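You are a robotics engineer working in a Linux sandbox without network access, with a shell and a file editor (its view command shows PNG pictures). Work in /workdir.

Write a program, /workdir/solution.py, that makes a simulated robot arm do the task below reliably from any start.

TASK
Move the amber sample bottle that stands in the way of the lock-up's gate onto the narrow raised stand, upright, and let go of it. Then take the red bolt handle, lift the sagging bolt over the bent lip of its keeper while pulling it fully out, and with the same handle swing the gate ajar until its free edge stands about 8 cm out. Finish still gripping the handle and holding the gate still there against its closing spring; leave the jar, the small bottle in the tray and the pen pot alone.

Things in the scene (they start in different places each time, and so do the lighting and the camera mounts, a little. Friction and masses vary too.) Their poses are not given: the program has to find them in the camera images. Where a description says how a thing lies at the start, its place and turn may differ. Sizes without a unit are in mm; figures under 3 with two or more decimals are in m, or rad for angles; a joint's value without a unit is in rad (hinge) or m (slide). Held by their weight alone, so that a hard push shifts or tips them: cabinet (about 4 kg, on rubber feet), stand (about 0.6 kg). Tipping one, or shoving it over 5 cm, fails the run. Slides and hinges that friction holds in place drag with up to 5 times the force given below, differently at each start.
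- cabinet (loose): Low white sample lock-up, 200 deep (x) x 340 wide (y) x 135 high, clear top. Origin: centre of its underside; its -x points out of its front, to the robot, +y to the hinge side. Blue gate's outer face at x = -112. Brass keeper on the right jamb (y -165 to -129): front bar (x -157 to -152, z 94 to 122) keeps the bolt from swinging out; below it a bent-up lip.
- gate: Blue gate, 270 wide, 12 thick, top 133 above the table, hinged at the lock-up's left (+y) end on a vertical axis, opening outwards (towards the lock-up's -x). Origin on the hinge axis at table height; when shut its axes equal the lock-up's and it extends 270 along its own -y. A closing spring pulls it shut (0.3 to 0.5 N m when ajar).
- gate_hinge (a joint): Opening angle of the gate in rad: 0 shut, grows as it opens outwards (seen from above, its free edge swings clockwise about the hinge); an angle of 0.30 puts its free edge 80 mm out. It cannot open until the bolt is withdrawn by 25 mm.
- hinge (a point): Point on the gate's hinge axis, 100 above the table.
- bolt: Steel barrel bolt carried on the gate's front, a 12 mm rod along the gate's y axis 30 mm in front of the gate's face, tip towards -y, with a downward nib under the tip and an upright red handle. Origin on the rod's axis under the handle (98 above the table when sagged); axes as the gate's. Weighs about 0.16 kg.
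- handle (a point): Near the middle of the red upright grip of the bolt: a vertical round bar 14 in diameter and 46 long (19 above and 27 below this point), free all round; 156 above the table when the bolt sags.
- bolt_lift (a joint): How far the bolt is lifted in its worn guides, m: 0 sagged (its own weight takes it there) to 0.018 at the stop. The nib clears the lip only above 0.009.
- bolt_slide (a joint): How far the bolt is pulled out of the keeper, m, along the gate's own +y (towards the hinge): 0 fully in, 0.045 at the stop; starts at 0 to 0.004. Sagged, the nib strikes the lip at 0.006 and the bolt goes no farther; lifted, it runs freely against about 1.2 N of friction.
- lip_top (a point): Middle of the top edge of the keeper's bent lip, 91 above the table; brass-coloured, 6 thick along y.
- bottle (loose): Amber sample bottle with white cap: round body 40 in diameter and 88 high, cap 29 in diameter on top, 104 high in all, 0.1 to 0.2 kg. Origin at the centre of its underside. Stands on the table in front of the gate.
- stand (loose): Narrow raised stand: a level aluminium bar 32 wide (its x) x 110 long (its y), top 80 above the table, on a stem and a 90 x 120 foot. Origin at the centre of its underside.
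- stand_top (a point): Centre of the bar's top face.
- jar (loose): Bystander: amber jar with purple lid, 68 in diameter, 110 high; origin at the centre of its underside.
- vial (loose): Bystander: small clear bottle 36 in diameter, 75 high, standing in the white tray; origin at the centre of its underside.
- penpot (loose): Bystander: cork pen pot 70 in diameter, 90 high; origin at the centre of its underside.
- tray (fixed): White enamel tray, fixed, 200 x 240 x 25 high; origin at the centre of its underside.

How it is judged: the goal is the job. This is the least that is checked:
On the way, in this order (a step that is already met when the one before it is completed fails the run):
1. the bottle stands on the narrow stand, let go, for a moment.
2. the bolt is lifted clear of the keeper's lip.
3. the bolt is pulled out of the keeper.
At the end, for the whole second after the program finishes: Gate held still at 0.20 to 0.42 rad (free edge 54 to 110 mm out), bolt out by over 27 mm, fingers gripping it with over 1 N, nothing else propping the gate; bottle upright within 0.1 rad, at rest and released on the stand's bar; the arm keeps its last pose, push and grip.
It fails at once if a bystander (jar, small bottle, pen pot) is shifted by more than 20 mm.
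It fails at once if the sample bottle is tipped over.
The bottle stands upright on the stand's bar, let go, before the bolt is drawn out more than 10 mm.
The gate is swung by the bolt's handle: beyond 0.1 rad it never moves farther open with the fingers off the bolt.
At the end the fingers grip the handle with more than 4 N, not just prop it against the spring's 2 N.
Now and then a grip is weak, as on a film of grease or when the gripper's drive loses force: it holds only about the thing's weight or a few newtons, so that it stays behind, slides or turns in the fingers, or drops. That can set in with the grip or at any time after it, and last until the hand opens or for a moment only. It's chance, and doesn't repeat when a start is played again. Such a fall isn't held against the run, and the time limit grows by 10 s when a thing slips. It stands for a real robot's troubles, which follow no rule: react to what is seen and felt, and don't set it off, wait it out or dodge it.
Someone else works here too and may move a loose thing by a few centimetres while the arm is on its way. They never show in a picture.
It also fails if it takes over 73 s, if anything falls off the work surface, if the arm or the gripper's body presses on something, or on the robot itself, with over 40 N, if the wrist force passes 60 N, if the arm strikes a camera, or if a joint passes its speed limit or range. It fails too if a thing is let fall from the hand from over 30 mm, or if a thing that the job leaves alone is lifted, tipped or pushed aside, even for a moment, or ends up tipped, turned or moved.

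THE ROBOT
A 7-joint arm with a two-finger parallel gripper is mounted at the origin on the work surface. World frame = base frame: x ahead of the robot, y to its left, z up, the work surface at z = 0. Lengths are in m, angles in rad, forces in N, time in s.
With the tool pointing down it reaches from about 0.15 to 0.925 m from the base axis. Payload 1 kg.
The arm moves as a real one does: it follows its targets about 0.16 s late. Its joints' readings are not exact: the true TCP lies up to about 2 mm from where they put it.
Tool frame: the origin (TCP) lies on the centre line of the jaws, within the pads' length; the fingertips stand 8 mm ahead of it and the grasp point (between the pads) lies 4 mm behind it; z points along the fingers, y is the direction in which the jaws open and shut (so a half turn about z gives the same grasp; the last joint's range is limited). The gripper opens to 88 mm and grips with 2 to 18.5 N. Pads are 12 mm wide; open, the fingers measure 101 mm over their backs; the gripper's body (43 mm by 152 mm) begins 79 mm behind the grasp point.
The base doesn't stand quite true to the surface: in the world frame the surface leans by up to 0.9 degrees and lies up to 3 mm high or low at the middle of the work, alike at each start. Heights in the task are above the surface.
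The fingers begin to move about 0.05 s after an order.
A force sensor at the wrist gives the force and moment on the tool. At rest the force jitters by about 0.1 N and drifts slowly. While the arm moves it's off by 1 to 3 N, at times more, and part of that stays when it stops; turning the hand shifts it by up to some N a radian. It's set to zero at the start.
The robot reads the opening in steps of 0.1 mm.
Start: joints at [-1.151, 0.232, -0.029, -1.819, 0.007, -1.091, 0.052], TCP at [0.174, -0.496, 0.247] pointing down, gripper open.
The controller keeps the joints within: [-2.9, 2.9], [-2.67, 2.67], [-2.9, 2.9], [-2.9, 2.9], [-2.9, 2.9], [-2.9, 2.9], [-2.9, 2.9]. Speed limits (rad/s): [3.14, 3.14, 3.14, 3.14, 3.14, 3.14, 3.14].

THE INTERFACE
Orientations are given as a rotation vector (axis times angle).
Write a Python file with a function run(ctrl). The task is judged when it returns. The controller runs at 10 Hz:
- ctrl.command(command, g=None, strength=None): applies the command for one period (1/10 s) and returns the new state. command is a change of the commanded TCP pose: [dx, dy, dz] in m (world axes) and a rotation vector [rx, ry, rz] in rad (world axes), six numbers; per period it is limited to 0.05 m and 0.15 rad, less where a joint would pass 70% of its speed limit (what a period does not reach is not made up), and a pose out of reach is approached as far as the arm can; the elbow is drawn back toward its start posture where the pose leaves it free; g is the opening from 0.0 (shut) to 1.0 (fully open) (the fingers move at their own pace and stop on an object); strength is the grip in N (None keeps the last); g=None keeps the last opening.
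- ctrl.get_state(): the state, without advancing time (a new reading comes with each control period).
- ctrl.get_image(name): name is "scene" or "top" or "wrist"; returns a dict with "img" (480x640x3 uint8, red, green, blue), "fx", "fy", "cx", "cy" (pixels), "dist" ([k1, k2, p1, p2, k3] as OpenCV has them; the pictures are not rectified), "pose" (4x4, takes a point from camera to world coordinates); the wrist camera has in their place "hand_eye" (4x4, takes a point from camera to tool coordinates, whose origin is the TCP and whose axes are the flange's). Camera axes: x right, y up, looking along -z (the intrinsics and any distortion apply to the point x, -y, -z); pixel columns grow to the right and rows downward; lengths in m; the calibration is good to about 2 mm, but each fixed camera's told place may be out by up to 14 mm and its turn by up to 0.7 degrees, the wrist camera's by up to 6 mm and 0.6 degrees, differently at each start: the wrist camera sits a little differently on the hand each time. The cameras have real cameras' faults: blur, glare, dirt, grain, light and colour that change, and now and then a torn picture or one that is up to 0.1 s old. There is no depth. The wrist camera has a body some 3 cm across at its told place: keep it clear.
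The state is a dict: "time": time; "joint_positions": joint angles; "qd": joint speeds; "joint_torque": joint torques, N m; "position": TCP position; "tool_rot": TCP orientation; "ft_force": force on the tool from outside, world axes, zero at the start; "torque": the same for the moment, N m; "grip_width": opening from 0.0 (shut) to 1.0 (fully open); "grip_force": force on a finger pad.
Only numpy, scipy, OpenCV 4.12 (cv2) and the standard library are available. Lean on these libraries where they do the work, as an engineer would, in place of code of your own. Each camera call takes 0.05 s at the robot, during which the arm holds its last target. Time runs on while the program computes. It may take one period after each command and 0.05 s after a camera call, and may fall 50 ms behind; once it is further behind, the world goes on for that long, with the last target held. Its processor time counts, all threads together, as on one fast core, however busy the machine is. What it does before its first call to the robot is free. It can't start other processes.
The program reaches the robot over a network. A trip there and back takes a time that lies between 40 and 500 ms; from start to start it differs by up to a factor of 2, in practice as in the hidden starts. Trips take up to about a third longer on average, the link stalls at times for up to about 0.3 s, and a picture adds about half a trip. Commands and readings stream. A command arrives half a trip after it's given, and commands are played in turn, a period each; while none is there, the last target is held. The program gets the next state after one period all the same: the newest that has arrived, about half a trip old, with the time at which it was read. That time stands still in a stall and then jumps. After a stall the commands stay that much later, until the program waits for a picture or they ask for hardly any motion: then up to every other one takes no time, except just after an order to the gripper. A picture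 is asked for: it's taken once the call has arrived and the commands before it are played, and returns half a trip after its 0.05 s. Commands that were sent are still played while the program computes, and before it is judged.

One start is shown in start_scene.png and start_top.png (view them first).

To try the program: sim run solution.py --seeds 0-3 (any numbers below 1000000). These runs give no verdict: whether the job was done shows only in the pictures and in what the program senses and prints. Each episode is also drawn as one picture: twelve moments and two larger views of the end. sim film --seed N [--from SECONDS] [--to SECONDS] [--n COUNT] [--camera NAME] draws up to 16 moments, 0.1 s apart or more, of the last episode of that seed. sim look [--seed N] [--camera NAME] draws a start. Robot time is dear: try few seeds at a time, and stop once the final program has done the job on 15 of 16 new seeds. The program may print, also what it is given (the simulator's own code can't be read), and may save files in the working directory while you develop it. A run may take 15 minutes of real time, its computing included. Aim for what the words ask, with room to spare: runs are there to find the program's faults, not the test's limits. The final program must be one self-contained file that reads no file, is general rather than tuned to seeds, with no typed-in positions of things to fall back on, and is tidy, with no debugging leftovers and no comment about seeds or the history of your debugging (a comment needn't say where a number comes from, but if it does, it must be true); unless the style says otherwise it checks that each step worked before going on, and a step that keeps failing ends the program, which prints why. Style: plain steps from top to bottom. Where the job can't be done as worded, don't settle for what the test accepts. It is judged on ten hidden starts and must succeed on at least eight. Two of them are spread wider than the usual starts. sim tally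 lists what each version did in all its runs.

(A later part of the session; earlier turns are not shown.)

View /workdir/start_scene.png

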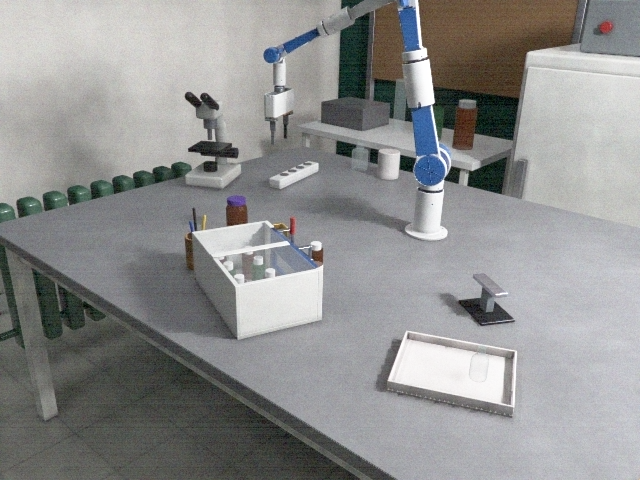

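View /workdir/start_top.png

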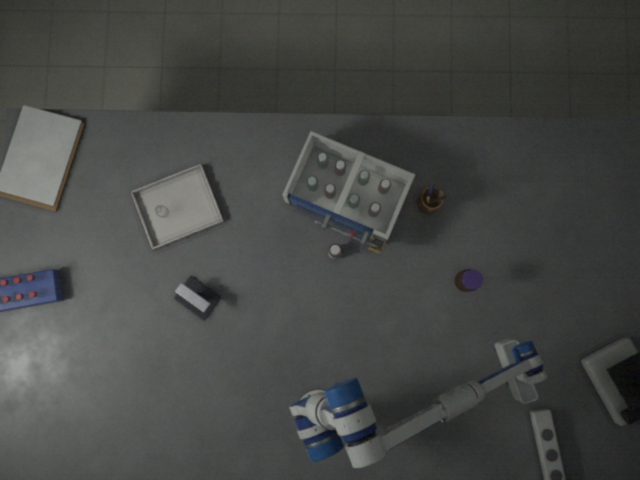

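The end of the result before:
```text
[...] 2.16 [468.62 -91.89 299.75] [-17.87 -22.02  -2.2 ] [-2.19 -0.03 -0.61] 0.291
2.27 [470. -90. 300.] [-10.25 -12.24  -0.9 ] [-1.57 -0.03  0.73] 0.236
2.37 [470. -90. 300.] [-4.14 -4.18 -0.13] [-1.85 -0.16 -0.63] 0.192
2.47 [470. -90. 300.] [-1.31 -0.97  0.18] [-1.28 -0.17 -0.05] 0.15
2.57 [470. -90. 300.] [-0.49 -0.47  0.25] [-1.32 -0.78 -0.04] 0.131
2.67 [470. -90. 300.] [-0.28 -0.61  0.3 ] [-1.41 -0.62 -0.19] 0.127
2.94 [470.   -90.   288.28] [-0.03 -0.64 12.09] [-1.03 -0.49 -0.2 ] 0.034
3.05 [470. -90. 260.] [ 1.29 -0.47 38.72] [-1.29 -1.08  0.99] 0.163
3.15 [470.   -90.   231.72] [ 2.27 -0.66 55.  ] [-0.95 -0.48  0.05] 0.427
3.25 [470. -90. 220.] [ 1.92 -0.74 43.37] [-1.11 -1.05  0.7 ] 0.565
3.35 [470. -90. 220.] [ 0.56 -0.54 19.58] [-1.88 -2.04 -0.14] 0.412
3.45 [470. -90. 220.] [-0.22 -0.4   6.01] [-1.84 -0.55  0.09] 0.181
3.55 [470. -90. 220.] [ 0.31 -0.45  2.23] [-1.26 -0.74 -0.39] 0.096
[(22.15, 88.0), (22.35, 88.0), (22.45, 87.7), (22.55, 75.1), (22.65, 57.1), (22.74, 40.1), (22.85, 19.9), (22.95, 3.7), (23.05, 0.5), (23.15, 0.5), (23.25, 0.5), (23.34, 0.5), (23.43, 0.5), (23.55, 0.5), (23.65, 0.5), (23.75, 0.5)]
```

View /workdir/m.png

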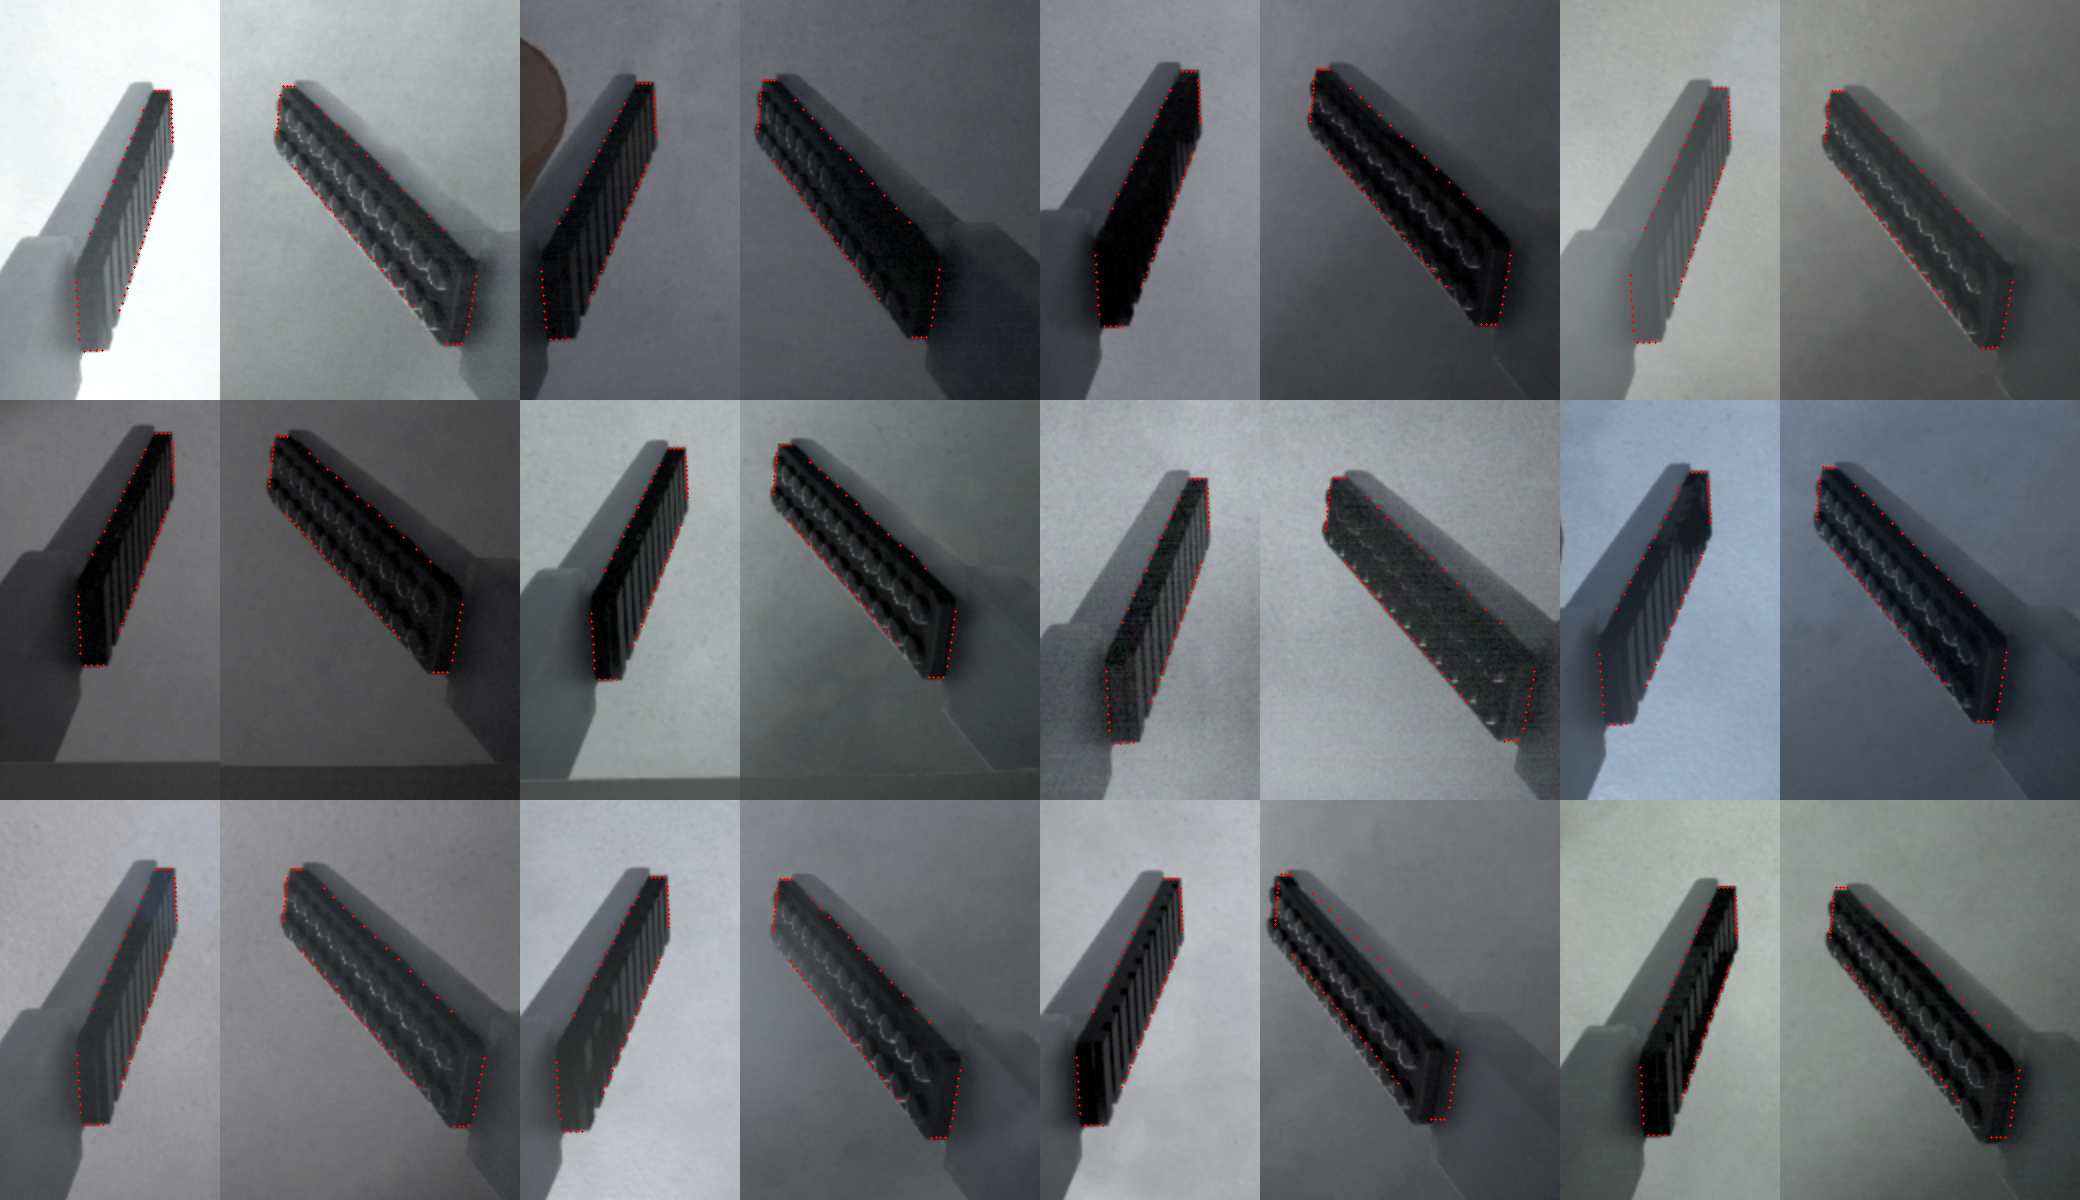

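```bash
cd /workdir; cat > vis.py <<'E'
import cv2
import numpy as np
from scipy.ndimage import map_coordinates
from scipy.optimize import least_squares
from scipy.spatial.transform import Rotation

cv2.setNumThreads(1)

# Sizes of the things and of the hand, m.
CAP_RADIUS, BODY_RADIUS, BOTTLE_HEIGHT = 0.0145, 0.020, 0.104
BAR_HALF, BAR_TOP = (0.055, 0.016), 0.080
FOOT_HALF, FOOT_TOP = (0.060, 0.045), 0.008
HANDLE_RADIUS, HANDLE_LENGTH, HANDLE_TOP = 0.007, 0.046, 0.175
GATE_WIDTH, GATE_THICK, GATE_TOP = 0.270, 0.012, 0.133
JAW_SPAN = 0.088
UP = np.array([0.0, 0.0, 1.0])


class StepFailed(Exception):
    """A step did not work; the message says why."""


def turned(yaw, x, y=0.0, z=0.0):
    """World vector of (x, y, z) given in axes turned by yaw about the vertical."""
    c, s = np.cos(yaw), np.sin(yaw)
    return np.stack(np.broadcast_arrays(c * x - s * y, s * x + c * y, z), axis=-1)


def rigid(rotvec, position):
    pose = np.eye(4)
    pose[:3, :3] = Rotation.from_rotvec(rotvec).as_matrix()
    pose[:3, 3] = position
    return pose


def at_height(point, z):
    return np.array([point[0], point[1], z])


# ---------------------------------------------------------------- pictures

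class View:
    """A picture, split into colour layers, with the pose of its camera."""

    def __init__(self, shot, pose):
        self.eye = pose[:3, 3]
        self.axes = pose[:3, :3] * [1, -1, -1]
        self.matrix = np.array([[shot["fx"], 0, shot["cx"]], [0, shot["fy"], shot["cy"]], [0, 0, 1]])
        self.dist = np.asarray(shot["dist"], float)
        self.rows = shot["img"].shape[0]
        grey = np.median(shot["img"][::8, ::8].reshape(-1, 3), axis=0) + 1
        rgb = cv2.GaussianBlur(shot["img"].astype(np.float32), (0, 0), 0.8)
        r, g, b = (layer / np.float32(level) for layer, level in zip(cv2.split(rgb), grey))
        total = r + g + b + 0.3
        self.light = np.sqrt(np.minimum(g, b))
        self.red = 3 * (r - np.maximum(g, b)) / total
        self.blue = 3 * (b - r) / total

    def pixels(self, points):
        rays = (points - self.eye) @ self.axes
        return cv2.projectPoints(rays, np.zeros(3), np.zeros(3), self.matrix, self.dist)[0][:, 0]

    def plan(self, layer, centre, yaw, half_cells, cell):
        """The layer redrawn on the level plane through centre, and the mask of what is in view."""
        nx, ny = half_cells
        corner = centre - turned(yaw, nx * cell, ny * cell)
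        to_ray = self.axes.T @ np.column_stack([turned(yaw, cell), turned(yaw, 0, cell), corner - self.eye])
        size = (2 * nx + 1, 2 * ny + 1)
        u, v = cv2.initUndistortRectifyMap(self.matrix, self.dist, np.linalg.inv(to_ray), np.eye(3), size, cv2.CV_32FC1)
        x, y = cv2.initUndistortRectifyMap(np.eye(3), None, np.linalg.inv(to_ray), np.eye(3), size, cv2.CV_32FC1)
        seen = (u >= 0) & (u <= layer.shape[1] - 1) & (v >= 0) & (v <= self.rows - 1) & (x * x + y * y < 0.8)
        return cv2.remap(layer, u, v, cv2.INTER_LINEAR), seen.astype(np.float32)


def detail(image, sigma, seen=None):
    """The image less its local mean; zero where it is not seen."""
    if seen is None:
        return image - cv2.GaussianBlur(image, (0, 0), sigma)
    mean = cv2.GaussianBlur(image * seen, (0, 0), sigma) / (cv2.GaussianBlur(seen, (0, 0), sigma) + 1e-6)
    return (image - mean) * seen


def search(view, layer, sketch, size, centre, yaw, reach, cell, turns=(0.0,)):
    """Where, within reach of centre, the layer looks most like the sketch: (place, yaw, match).

    sketch(x, y) is the thing's look from above in its own axes, out to size from its origin.
    """
    n = int(size / cell)
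    span = [int(r / cell) for r in reach]
    plan, seen = view.plan(layer, centre, yaw, (span[0] + n, span[1] + n), cell)
    plan = detail(plan, 4, seen)
    x, y = np.meshgrid(*[np.arange(-n, n + 1) * cell] * 2)
    best = (centre, yaw, -1.0)
    for turn in turns:
        own = turned(-turn, x, y)
        template = cv2.GaussianBlur(np.float32(sketch(own[..., 0], own[..., 1])), (0, 0), 0.8)
        scores = cv2.matchTemplate(plan + 0, detail(template, 4), cv2.TM_CCORR)
        energy = cv2.boxFilter(plan * plan, -1, template.shape, normalize=False)[n:-n, n:-n]
        scores /= np.sqrt(energy + 4e-4 * template.size) * np.linalg.norm(detail(template, 4))
        _, match, _, (col, row) = cv2.minMaxLoc(scores)
        if match > best[2]:
            best = (centre + turned(yaw, (col - span[0]) * cell, (row - span[1]) * cell), yaw + turn, match)
    return best


def fit_edges(view, layer, outline, guess, doubt, reaches=(8, 4, 3)):
    """Adjust an outline's parameters to the layer's edges: (parameters, share of the outline found).

    outline(parameters) gives points on edges and, for each, a point beside it where the layer is lower.
    """
    params = np.array(guess, float)
    for reach in reaches:
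        on, beside = outline(params)
        at = view.pixels(on)
        normals = view.pixels(beside) - at
        normals /= np.linalg.norm(normals, axis=1, keepdims=True)
        offsets = np.arange(-reach - 1.5, reach + 1.6, 0.25)
        lines = at[:, None] + offsets[:, None] * normals[:, None]
        profiles = map_coordinates(layer, [lines[..., 1], lines[..., 0]], order=1, mode="nearest")
        drops = profiles[:, :-12] - profiles[:, 12:]
        edges = at + offsets[6 + drops.argmax(axis=1), None] * normals
        inside = ((at > reach) & (at < np.array([layer.shape[1], view.rows]) - reach)).all(axis=1)
        found = inside & (drops.max(axis=1) > 0.02)

        def misses(p):
            return ((view.pixels(outline(p)[0]) - edges) * normals).sum(axis=1)[found]

        params = least_squares(lambda p: np.r_[misses(p), (p - guess) / doubt], params,
                               x_scale=doubt, loss="cauchy", max_nfev=12, xtol=1e-4, ftol=1e-3).x
    return params, np.sum(np.abs(misses(params)) < 1.5) / max(inside.sum(), len(at) / 3)
E
cat > t3.py <<'E'
from vis import *
import pickle,glob,os,time
np.set_printoptions(precision=3,suppress=True,linewidth=200)
fs=sorted(glob.glob('d/s_*.pkl'),key=os.path.getmtime)
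S=[pickle.load(open(f,'rb')) for f in fs]
def box(x,y,x0,x1,y0,y1): return (x>=x0)&(x<=x1)&(y>=y0)&(y<=y1)
def cab(x,y):
    rim=box(x,y,-.112,.1,-.17,.17)&~box(x,y,-.1,.088,-.158,.158)|box(x,y,-.1,.1,-.009,.009)
    return rim-2.5*box(x,y,-.112,-.1,-.12,.15)
def cap(x,y):
    r=np.hypot(x,y); return 1.5*(r<CAP_RADIUS)-.5*(r<BODY_RADIUS)
def stand(x,y): return 2.*box(x,y,-.055,.055,-.016,.016)-box(x,y,-.06,.06,-.045,.045)
ims=[]
for s in S:
    t=time.process_time()
    v=View(s['top'],s['top']['pose'])
    c=search(v,v.light-.6*np.maximum(v.blue,0),cab,.22,np.array([.62,0,.135]),0,(.3,.45),.005,np.radians(np.arange(-72,73,4)))
    c=search(v,v.light-.6*np.maximum(v.blue,0),cab,.2,c[0],c[1],(.015,.015),.003,np.radians(np.arange(-3,3.1,1)))
    t1=time.process_time()
    b=search(v,v.light,cap,.03,at_height(c[0]+turned(c[1],-.235),.104),c[1],(.065,.17),.002)
    st=search(v,v.light,stand,.08,np.array([.45,0,.08]),0,(.35,.7),.004,np.radians(np.arange(0,180,7.5)))
    print(c,turned(-c[1],*(b[0]-c[0])),b[2],st,round(t1-t,2),round(time.process_time()-t1,2))
    im=s['top']['img'][...,::-1].copy()
    for p,yaw,hx,hy in((c[0],c[1],.1,.17),(b[0],0,.02,.02),(st[0],st[1],.055,.016)):
        cv2.polylines(im,[v.pixels(p+turned(yaw,np.array([1,1,-1,-1])*hx,np.array([1,-1,-1,1])*hy)).round().astype(np.int32)],True,(0,0,255))
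    ims.append(im[80:400,60:540])
cv2.imwrite('m.png',np.vstack([np.hstack(ims[k:k+4]) for k in range(0,12,4)]))
E
python3 t3.py
```

View /workdir/m.png

```text
(array([ 0.696, -0.108,  0.135]), np.float64(-0.03490658503988659), 0.6177780628204346) [-0.189  0.002 -0.031] 0.7181302309036255 (array([0.37 , 0.368, 0.08 ]), np.float64(0.9162978572970231), 0.8067799806594849) 0.06 0.02
(array([0.594, 0.063, 0.135]), np.float64(0.2617993877991494), 0.6517555713653564) [-0.193 -0.036 -0.031] 0.774227499961853 (array([0.33, 0.36, 0.08]), np.float64(1.5707963267948966), 0.7778182625770569) 0.06 0.02
(array([ 0.615, -0.085,  0.135]), np.float64(-0.06981317007977318), 0.6442816257476807) [-0.199 -0.038 -0.031] 0.7112643122673035 (array([0.462, 0.176, 0.08 ]), np.float64(1.5707963267948966), 0.8146083354949951) 0.05 0.02
(array([ 0.718, -0.048,  0.135]), np.float64(0.06981317007977318), 0.661612331867218) [-0.193 -0.014 -0.031] 0.7194944024085999 (array([0.41 , 0.404, 0.08 ]), np.float64(1.1780972450961724), 0.8191137313842773) 0.06 0.02
(array([ 0.668, -0.028,  0.135]), np.float64(0.03490658503988659), 0.6265343427658081) [-0.199 -0.042 -0.031] 0.6639646291732788 (array([0.402, 0.272, 0.08 ]), np.float64(1.1780972450961724), 0.8613753318786621) 0.06 0.02
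(array([ 0.702, -0.137,  0.135]), np.float64(-0.6108652381980153), 0.648343563079834) [-0.189 -0.044 -0.031] 0.7145240902900696 (array([0.414, 0.3  , 0.08 ]), np.float64(1.5707963267948966), 0.7876379489898682) 0.06 0.02
(array([ 0.704, -0.057,  0.135]), np.float64(0.3316125578789226), 0.6328043341636658) [-0.185 -0.018 -0.031] 0.734444797039032 (array([0.374, 0.348, 0.08 ]), np.float64(1.9634954084936207), 0.8159120082855225) 0.06 0.02
(array([0.613, 0.094, 0.135]), np.float64(-0.2792526803190927), 0.6463830471038818) [-0.195  0.    -0.031] 0.6815834641456604 (array([0.342, 0.396, 0.08 ]), np.float64(1.3089969389957472), 0.8407748937606812) 0.05 0.03
(array([0.673, 0.023, 0.135]), np.float64(0.017453292519943295), 0.5974817872047424) [-0.187  0.    -0.031] 0.6409739851951599 (array([0.482, 0.304, 0.08 ]), np.float64(1.0471975511965976), 0.7534377574920654) 0.06 0.02
(array([0.693, 0.097, 0.135]), np.float64(0.5410520681182421), 0.595928966999054) [-0.187 -0.04  -0.031] 0.658819854259491 (array([0.43 , 0.272, 0.08 ]), np.float64(1.3089969389957472), 0.8420823812484741) 0.06 0.02
(array([ 0.687, -0.197,  0.135]), np.float64(-0.6457718232379019), 0.654447615146637) [-0.191 -0.062 -0.031] 0.7639548182487488 (array([0.434, 0.304, 0.08 ]), np.float64(1.3089969389957472), 0.8172112703323364) 0.06 0.02
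(array([ 0.652, -0.134,  0.135]), np.float64(-0.2792526803190927), 0.6363605260848999) [-0.197  0.002 -0.031] 0.7259029746055603 (array([0.422, 0.38 , 0.08 ]), np.float64(1.5707963267948966), 0.7564598321914673) 0.06 0.03
```

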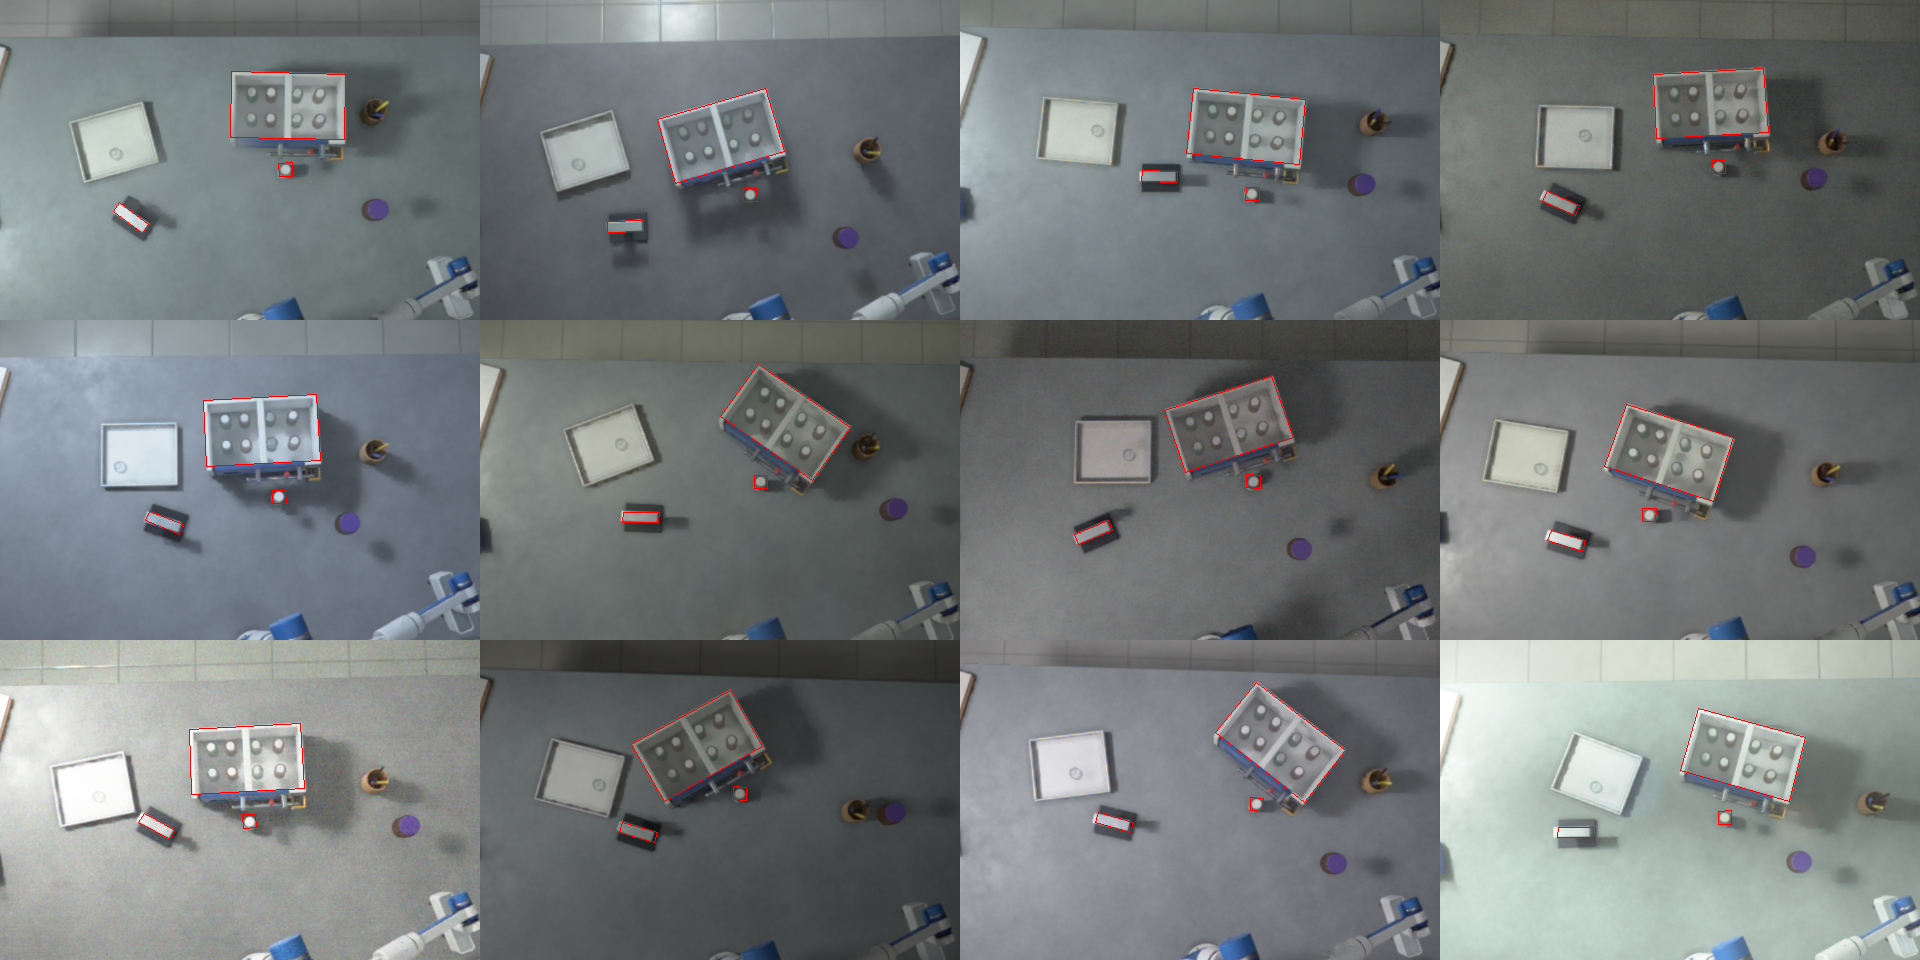

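```bash
cd /workdir; cat > vis2.py <<'E'


# ---------------------------------------------------------------- the things' looks

def within(x, y, x_range, y_range):
    return (x >= x_range[0]) & (x <= x_range[1]) & (y >= y_range[0]) & (y <= y_range[1])


def cabinet_sketch(x, y):
    walls = within(x, y, (-0.112, 0.100), (-0.170, 0.170)) & ~within(x, y, (-0.100, 0.088), (-0.158, 0.158))
    beam = within(x, y, (-0.100, 0.100), (-0.009, 0.009))
    return (walls | beam) - 2.5 * within(x, y, (-0.112, -0.100), (-0.120, 0.150))


def cap_sketch(x, y):
    return 1.5 * (np.hypot(x, y) < CAP_RADIUS) - 0.5 * (np.hypot(x, y) < BODY_RADIUS)


def stand_sketch(x, y):
    bar = (abs(x) < BAR_HALF[0]) & (abs(y) < BAR_HALF[1])
    return 2.0 * bar - ((abs(x) < BAR_HALF[0]) & (abs(y) < 0.038))


def handle_sketch(x, y):
    return np.hypot(x, y) < HANDLE_RADIUS


def gate_sketch(x, y):
    """The gate's top, from the inner corner of its free edge."""
    return (x < 0) & (x > -GATE_THICK - 0.003) & (y > 0)


def cylinder_outline(top, radius, length, eye):
    """Silhouette of the two ends of an upright cylinder, as seen from eye."""
    outward = turned(np.linspace(0, 2 * np.pi, 48, endpoint=False), 1.0)
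    facing = outward @ (eye - top) > radius
    points = top + radius * outward - np.outer(facing, length * UP)
    return points, points + 0.001 * outward


def edge_points(start, end, side, count):
    """Points along a straight edge, and the points 1 mm to the given side of them."""
    points = np.linspace(start, end, count + 2)[1:-1]
    return points, points + 0.001 * np.asarray(side)


def placed(edges, place, yaw):
    return [place + turned(yaw, *np.vstack(part).T) for part in zip(*edges)]


def stand_outline(params):
    (bx, by), (fx, fy), low = BAR_HALF, FOOT_HALF, FOOT_TOP - BAR_TOP
    edges = []
    for s in (-1, 1):
        edges += [edge_points((-bx, s * by, 0), (bx, s * by, 0), (0, s, 0), 40),
                  edge_points((-fx, s * fy, low), (fx, s * fy, low), (0, -s, 0), 24),
                  edge_points((s * fx, 0.024, low), (s * fx, fy, low), (-s, 0, 0), 6),
                  edge_points((s * fx, -0.024, low), (s * fx, -fy, low), (-s, 0, 0), 6)]
    return placed(edges, params[:3], params[3])


def gate_outline(params):
    """The inner edge of the gate's top, and its free end."""
    edges = [edge_points((0, 0, 0), (0, 0.200, 0), (1, 0, 0), 80),
             edge_points((0, 0, 0), (-GATE_THICK, 0, 0), (0, -1, 0), 8)]
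    return placed(edges, params[:3], params[3])


def pads_outline():
    """Outline of the open jaws' black pads in the tool frame, as measured in wrist pictures."""
    edges = []
    for s in (-1, 1):
        face, back, half, tip, root = s * 0.0442, s * 0.0468, 0.005, 0.007, -0.0402
        edges += [edge_points((half, back, tip), (half, face, tip), (0, 0, -1), 4),
                  edge_points((half, face, tip), (-half, face, tip), (0, s, 0), 10),
                  edge_points((-half, face, tip), (-half, face, root), (1, 0, 0), 24),
                  edge_points((-half, face, root), (-half, back, root), (1, 0, 0), 4),
                  edge_points((-half, back, root), (half, back, root), (0, -s, 0), 8),
                  edge_points((half, back, root), (half, back, tip), (-1, 0, 0), 12)]
    return [np.vstack(part) for part in zip(*edges)]


def measure_mount(shot):
    """The wrist camera's true pose on the tool, from where it sees the pads: (pose, share found)."""
    view = View(shot, shot["hand_eye"])
    pads = pads_outline()

    def outline(p):
        return [Rotation.from_rotvec(p[3:]).apply(part - view.eye - p[:3], inverse=True) + view.eye for part in pads]

    def contrast(shift):
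        light, dark = (view.pixels(pads[0] + side * (pads[1] - pads[0]) - shift) for side in (-1, 1))
        return np.sum(np.minimum(sample(view.light, light) - sample(view.light, dark), 0.25))

    steps = np.arange(-8, 9) * 0.001
    shift = max((np.array([x, y, z]) for x in steps for y in steps for z in steps[2::4]), key=contrast)
    p, share = fit_edges(view, view.light, outline, np.r_[shift, 0, 0, 0], np.array([0.004] * 3 + [0.003] * 3), (5, 3, 3))
    pose = rigid(p[3:], view.eye + p[:3])
    pose[:3, :3] = pose[:3, :3] @ shot["hand_eye"][:3, :3]
    return pose, share


def sample(layer, pixels):
    return map_coordinates(layer, [pixels[..., 1], pixels[..., 0]], order=1, mode="nearest")


def see_cap(view, guess, reach):
    place, _, match = search(view, view.light, cap_sketch, 0.024, guess, 0.0, (reach, reach), 0.001)
    place, share = fit_edges(view, view.light, lambda p: cylinder_outline(p, CAP_RADIUS, 0.0, view.eye),
                             place, np.array([0.004, 0.004, 0.004]), (5, 3))
    return place, share, match


def see_handle(view, guess, reach):
    place, _, match = search(view, view.red, handle_sketch, 0.012, guess, 0.0, (reach, reach), 0.001)
    place, share = fit_edges(view, view.red, lambda p: cylinder_outline(p, HANDLE_RADIUS, HANDLE_LENGTH, view.eye),
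                             place, np.array([0.005, 0.005, 0.004]), (16, 6, 3))
    return place, share, match


def see_gate(view, guess, yaw, reach):
    place, yaw, match = search(view, view.blue, gate_sketch, 0.06, guess, yaw, (reach, reach), 0.002, np.arange(-0.2, 0.21, 0.04))
    p, share = fit_edges(view, view.blue, gate_outline, np.r_[place, yaw], np.array([0.005, 0.005, 0.0002, 0.05]))
    return p, share, match


def see_stand(view, guess, yaw, reach):
    place, yaw, match = search(view, view.light, stand_sketch, 0.07, guess, yaw, (reach, reach), 0.002, np.arange(-0.4, 0.41, 0.05))
    p, share = fit_edges(view, view.light, stand_outline, np.r_[place, yaw], np.array([0.01, 0.01, 0.005, 0.05]), (14, 6, 3))
    return p, share, match
E
cat vis.py vis2.py > v.py; cat > t4.py <<'E'
from v import *
import pickle,glob,os,time
np.set_printoptions(precision=2,suppress=True,linewidth=200)
fs=sorted(glob.glob('d/s_*.pkl'),key=os.path.getmtime)
S=[pickle.load(open(f,'rb')) for f in fs]
def rep(sh):
    t=time.process_time();H,q=measure_mount(sh)
    print((H[:3,3]-sh['hand_eye'][:3,3])*1e3,Rotation.from_matrix(H[:3,:3]@sh['hand_eye'][:3,:3].T).as_rotvec()*1e3,round(q,2),round(time.process_time()-t,2));return H
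for s in S: rep(s['wrist'])
H=rep(S[0]['wrist'])
shots,l=pickle.load(open('d/p1.pkl','rb'))
for n,sh,st in shots:
    if n in 'abcdijk': rep(sh)
ims=[]
for n,sh,st in shots:
    v=View(sh,rigid(st['tool_rot'],st['position'])@H);im=sh['img'][...,::-1].copy();P=[]
    t=time.process_time()
    if n in 'abcdefgh':
        p,q,m=see_cap(v,np.array([.504,-.098,.104]),.06);print(n,'cap',p*1e3,round(q,2),round(m,2));P.append(cylinder_outline(p,CAP_RADIUS,0,v.eye)[0])
        p,q,m=see_handle(v,np.array([.55,-.17,.175]),.06);print(n,'handle',p*1e3,round(q,2),round(m,2));P.append(cylinder_outline(p,HANDLE_RADIUS,HANDLE_LENGTH,v.eye)[0])
        if n in 'efgh':
            p,q,m=see_gate(v,np.array([.59,-.22,.133]),0,.04);print(n,'gate',p*1e3,round(q,2),round(m,2));P.append(gate_outline(p)[0])
    else:
        p,q,m=see_stand(v,np.array([.37,.37,.08]),.92,.06);print(n,'stand',p*1e3,round(q,2),round(m,2));P.append(stand_outline(p)[0])
        v.rows=175
        p,q,m=see_stand(v,np.array([.37,.37,.08]),.92,.06);print(n,'stand',p*1e3,round(q,2),round(m,2),time.process_time()-t)
    for u in v.pixels(np.vstack(P)): cv2.circle(im,tuple(np.round(u).astype(int)),1,(0,200,0),-1)
    ims.append(im)
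cv2.imwrite('m.png',np.vstack([np.hstack(ims[k:k+3]) for k in range(0,12,3)]))
E
python3 t4.py
```

View /workdir/m.png

```text
[ 3.   -2.36  1.76] [-4.74  0.62  8.78] 0.81 0.17
[2.2  4.3  0.74] [0.42 1.03 9.12] 0.82 0.16
[-0.62 -0.8   2.49] [-2.49  1.37  2.97] 0.84 0.15
[ 4.17 -0.31 -0.73] [ 8.04  0.37 -1.67] 0.83 0.16
[-4.47 -2.11 -2.49] [ 0.84  1.01 -3.25] 0.87 0.15
[-1.61 -0.06 -4.81] [-0.2   2.1   7.38] 0.87 0.16
[-0.7  -3.87  6.12] [ -2.98   3.15 -13.07] 0.68 0.16
[-0.36  2.79  1.23] [ 5.78  2.95 11.44] 0.84 0.16
[ 0.52 -2.14  2.04] [ 3.27 -5.17  3.67] 0.8 0.15
[1.44 2.82 1.36] [ 9.02 -0.89 -0.76] 0.84 0.15
[ 3.31  3.37 -2.7 ] [-2.19 -1.4   5.84] 0.82 0.15
[ 4.4  -0.83 -2.09] [9.66 0.76 0.1 ] 0.89 0.15
[ 3.   -2.36  1.76] [-4.74  0.62  8.78] 0.81 0.16
[ 3.32 -2.26  1.62] [-4.93  0.33 10.95] 0.88 0.17
[ 3.36 -2.2   1.61] [-4.32 -0.1  10.47] 0.86 0.16
[ 3.14 -2.48  1.64] [-5.54  0.69  8.82] 0.88 0.16
[ 3.49 -2.22  1.67] [-4.38 -0.79 10.26] 0.87 0.16
[ 3.17 -2.15  1.55] [-3.6   1.14  9.99] 0.84 0.17
[ 3.13 -2.69  1.69] [-6.34  0.65  7.34] 0.84 0.17
[ 3.07 -2.77  1.68] [-6.32  0.84  6.01] 0.84 0.17
a cap [ 501.78 -100.    106.63] 0.92 0.55
a handle [ 543.78 -175.96  158.38] 0.94 0.72
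b cap [ 501.77 -100.26  106.35] 0.81 0.49
b handle [ 543.28 -177.5   159.7 ] 0.92 0.7
c cap [512.54 -98.4  112.71] 0.38 0.36
c handle [ 542.22 -177.11  161.97] 0.9 0.66
d cap [ 499.13 -102.39   97.07] 0.6 0.31
d handle [ 552.61 -149.19  175.63] 0.05 0.5
e cap [ 500.95 -101.9    99.1 ] 0.9 0.61
e handle [ 544.8  -175.52  160.01] 1.0 0.73
e gate [ 583.83 -226.99  133.    -32.55] 1.0 0.49
f cap [ 501.39 -102.14  101.31] 0.92 0.59
f handle [ 544.67 -175.93  161.85] 1.0 0.65
f gate [ 583.51 -227.01  133.    -33.32] 0.99 0.49
g cap [ 501.66 -102.21  101.48] 0.85 0.56
g handle [ 544.95 -176.19  161.6 ] 0.94 0.66
g gate [ 583.78 -227.13  133.    -33.61] 0.99 0.48
h cap [ 510.15 -115.3   104.77] 0.21 0.33
h handle [ 543.38 -166.55  157.  ] 0.83 0.75
h gate [ 585.09 -227.39  133.    -36.52] 1.0 0.69
i stand [370.51 379.84  75.68 963.05] 0.64 0.67
i stand [359.51 363.95  77.02 963.54] 0.83 0.41 0.08640421399999987
j stand [373.3  383.23  73.61 964.51] 0.68 0.58
j stand [359.26 362.98  74.53 964.51] 0.95 0.3 0.0904576239999999
k stand [359.76 363.04  73.98 963.24] 0.94 0.72
k stand [359.7  362.93  74.82 964.66] 0.94 0.62 0.08873271900000024
l stand [360.03 363.38  73.82 963.58] 0.95 0.72
l stand [359.92 363.27  74.9  963.38] 0.95 0.62 0.0782967189999999
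```

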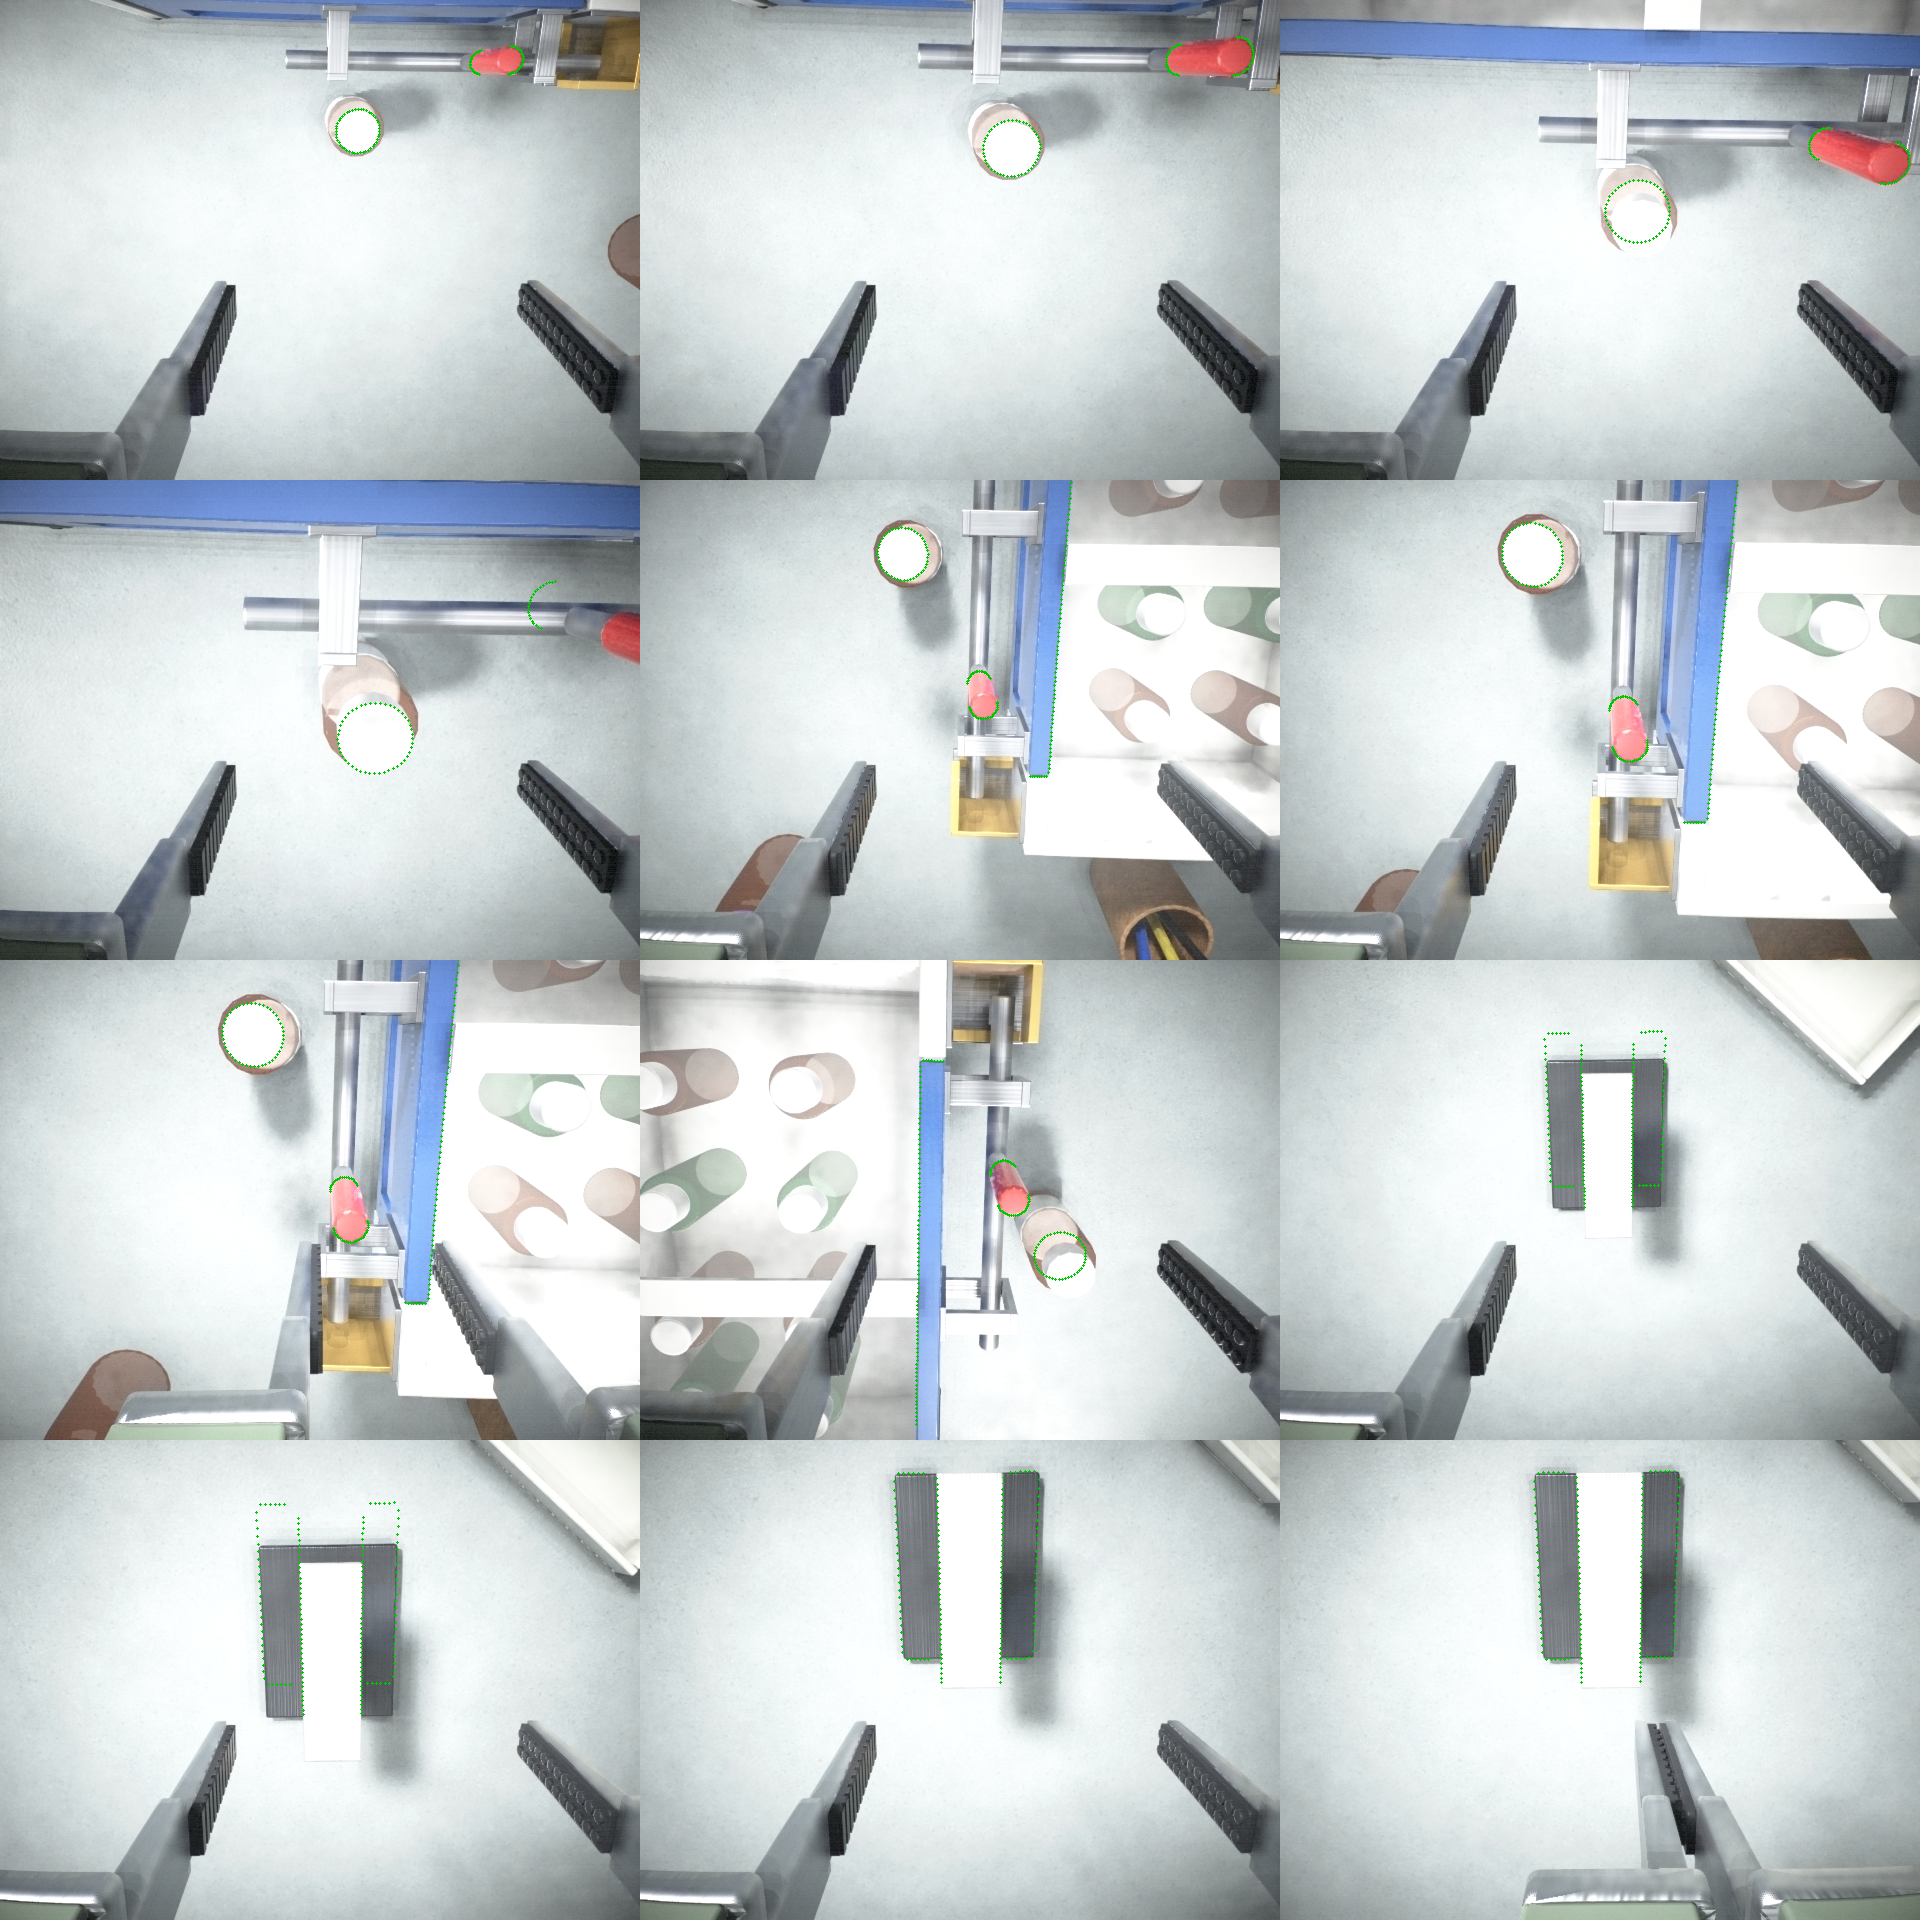

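```bash
cd /workdir; cat > t5.py <<'E'
import pickle,cv2,numpy as np
shots,l=pickle.load(open('d/p1.pkl','rb'))
I={n:sh['img'][...,::-1] for n,sh,st in shots}
a=[I['c'][100:220,490:640],I['f'][185:305,280:430],I['h'][160:280,300:450]]
b=[I['c'][140:260,290:440],I['d'][170:290,290:440],I['h'][225:345,340:490]]
cv2.imwrite('m.png',cv2.resize(np.vstack([np.hstack(a),np.hstack(b)]),None,fx=4,fy=4,interpolation=cv2.INTER_CUBIC))
E
python3 t5.py
```

View /workdir/m.png

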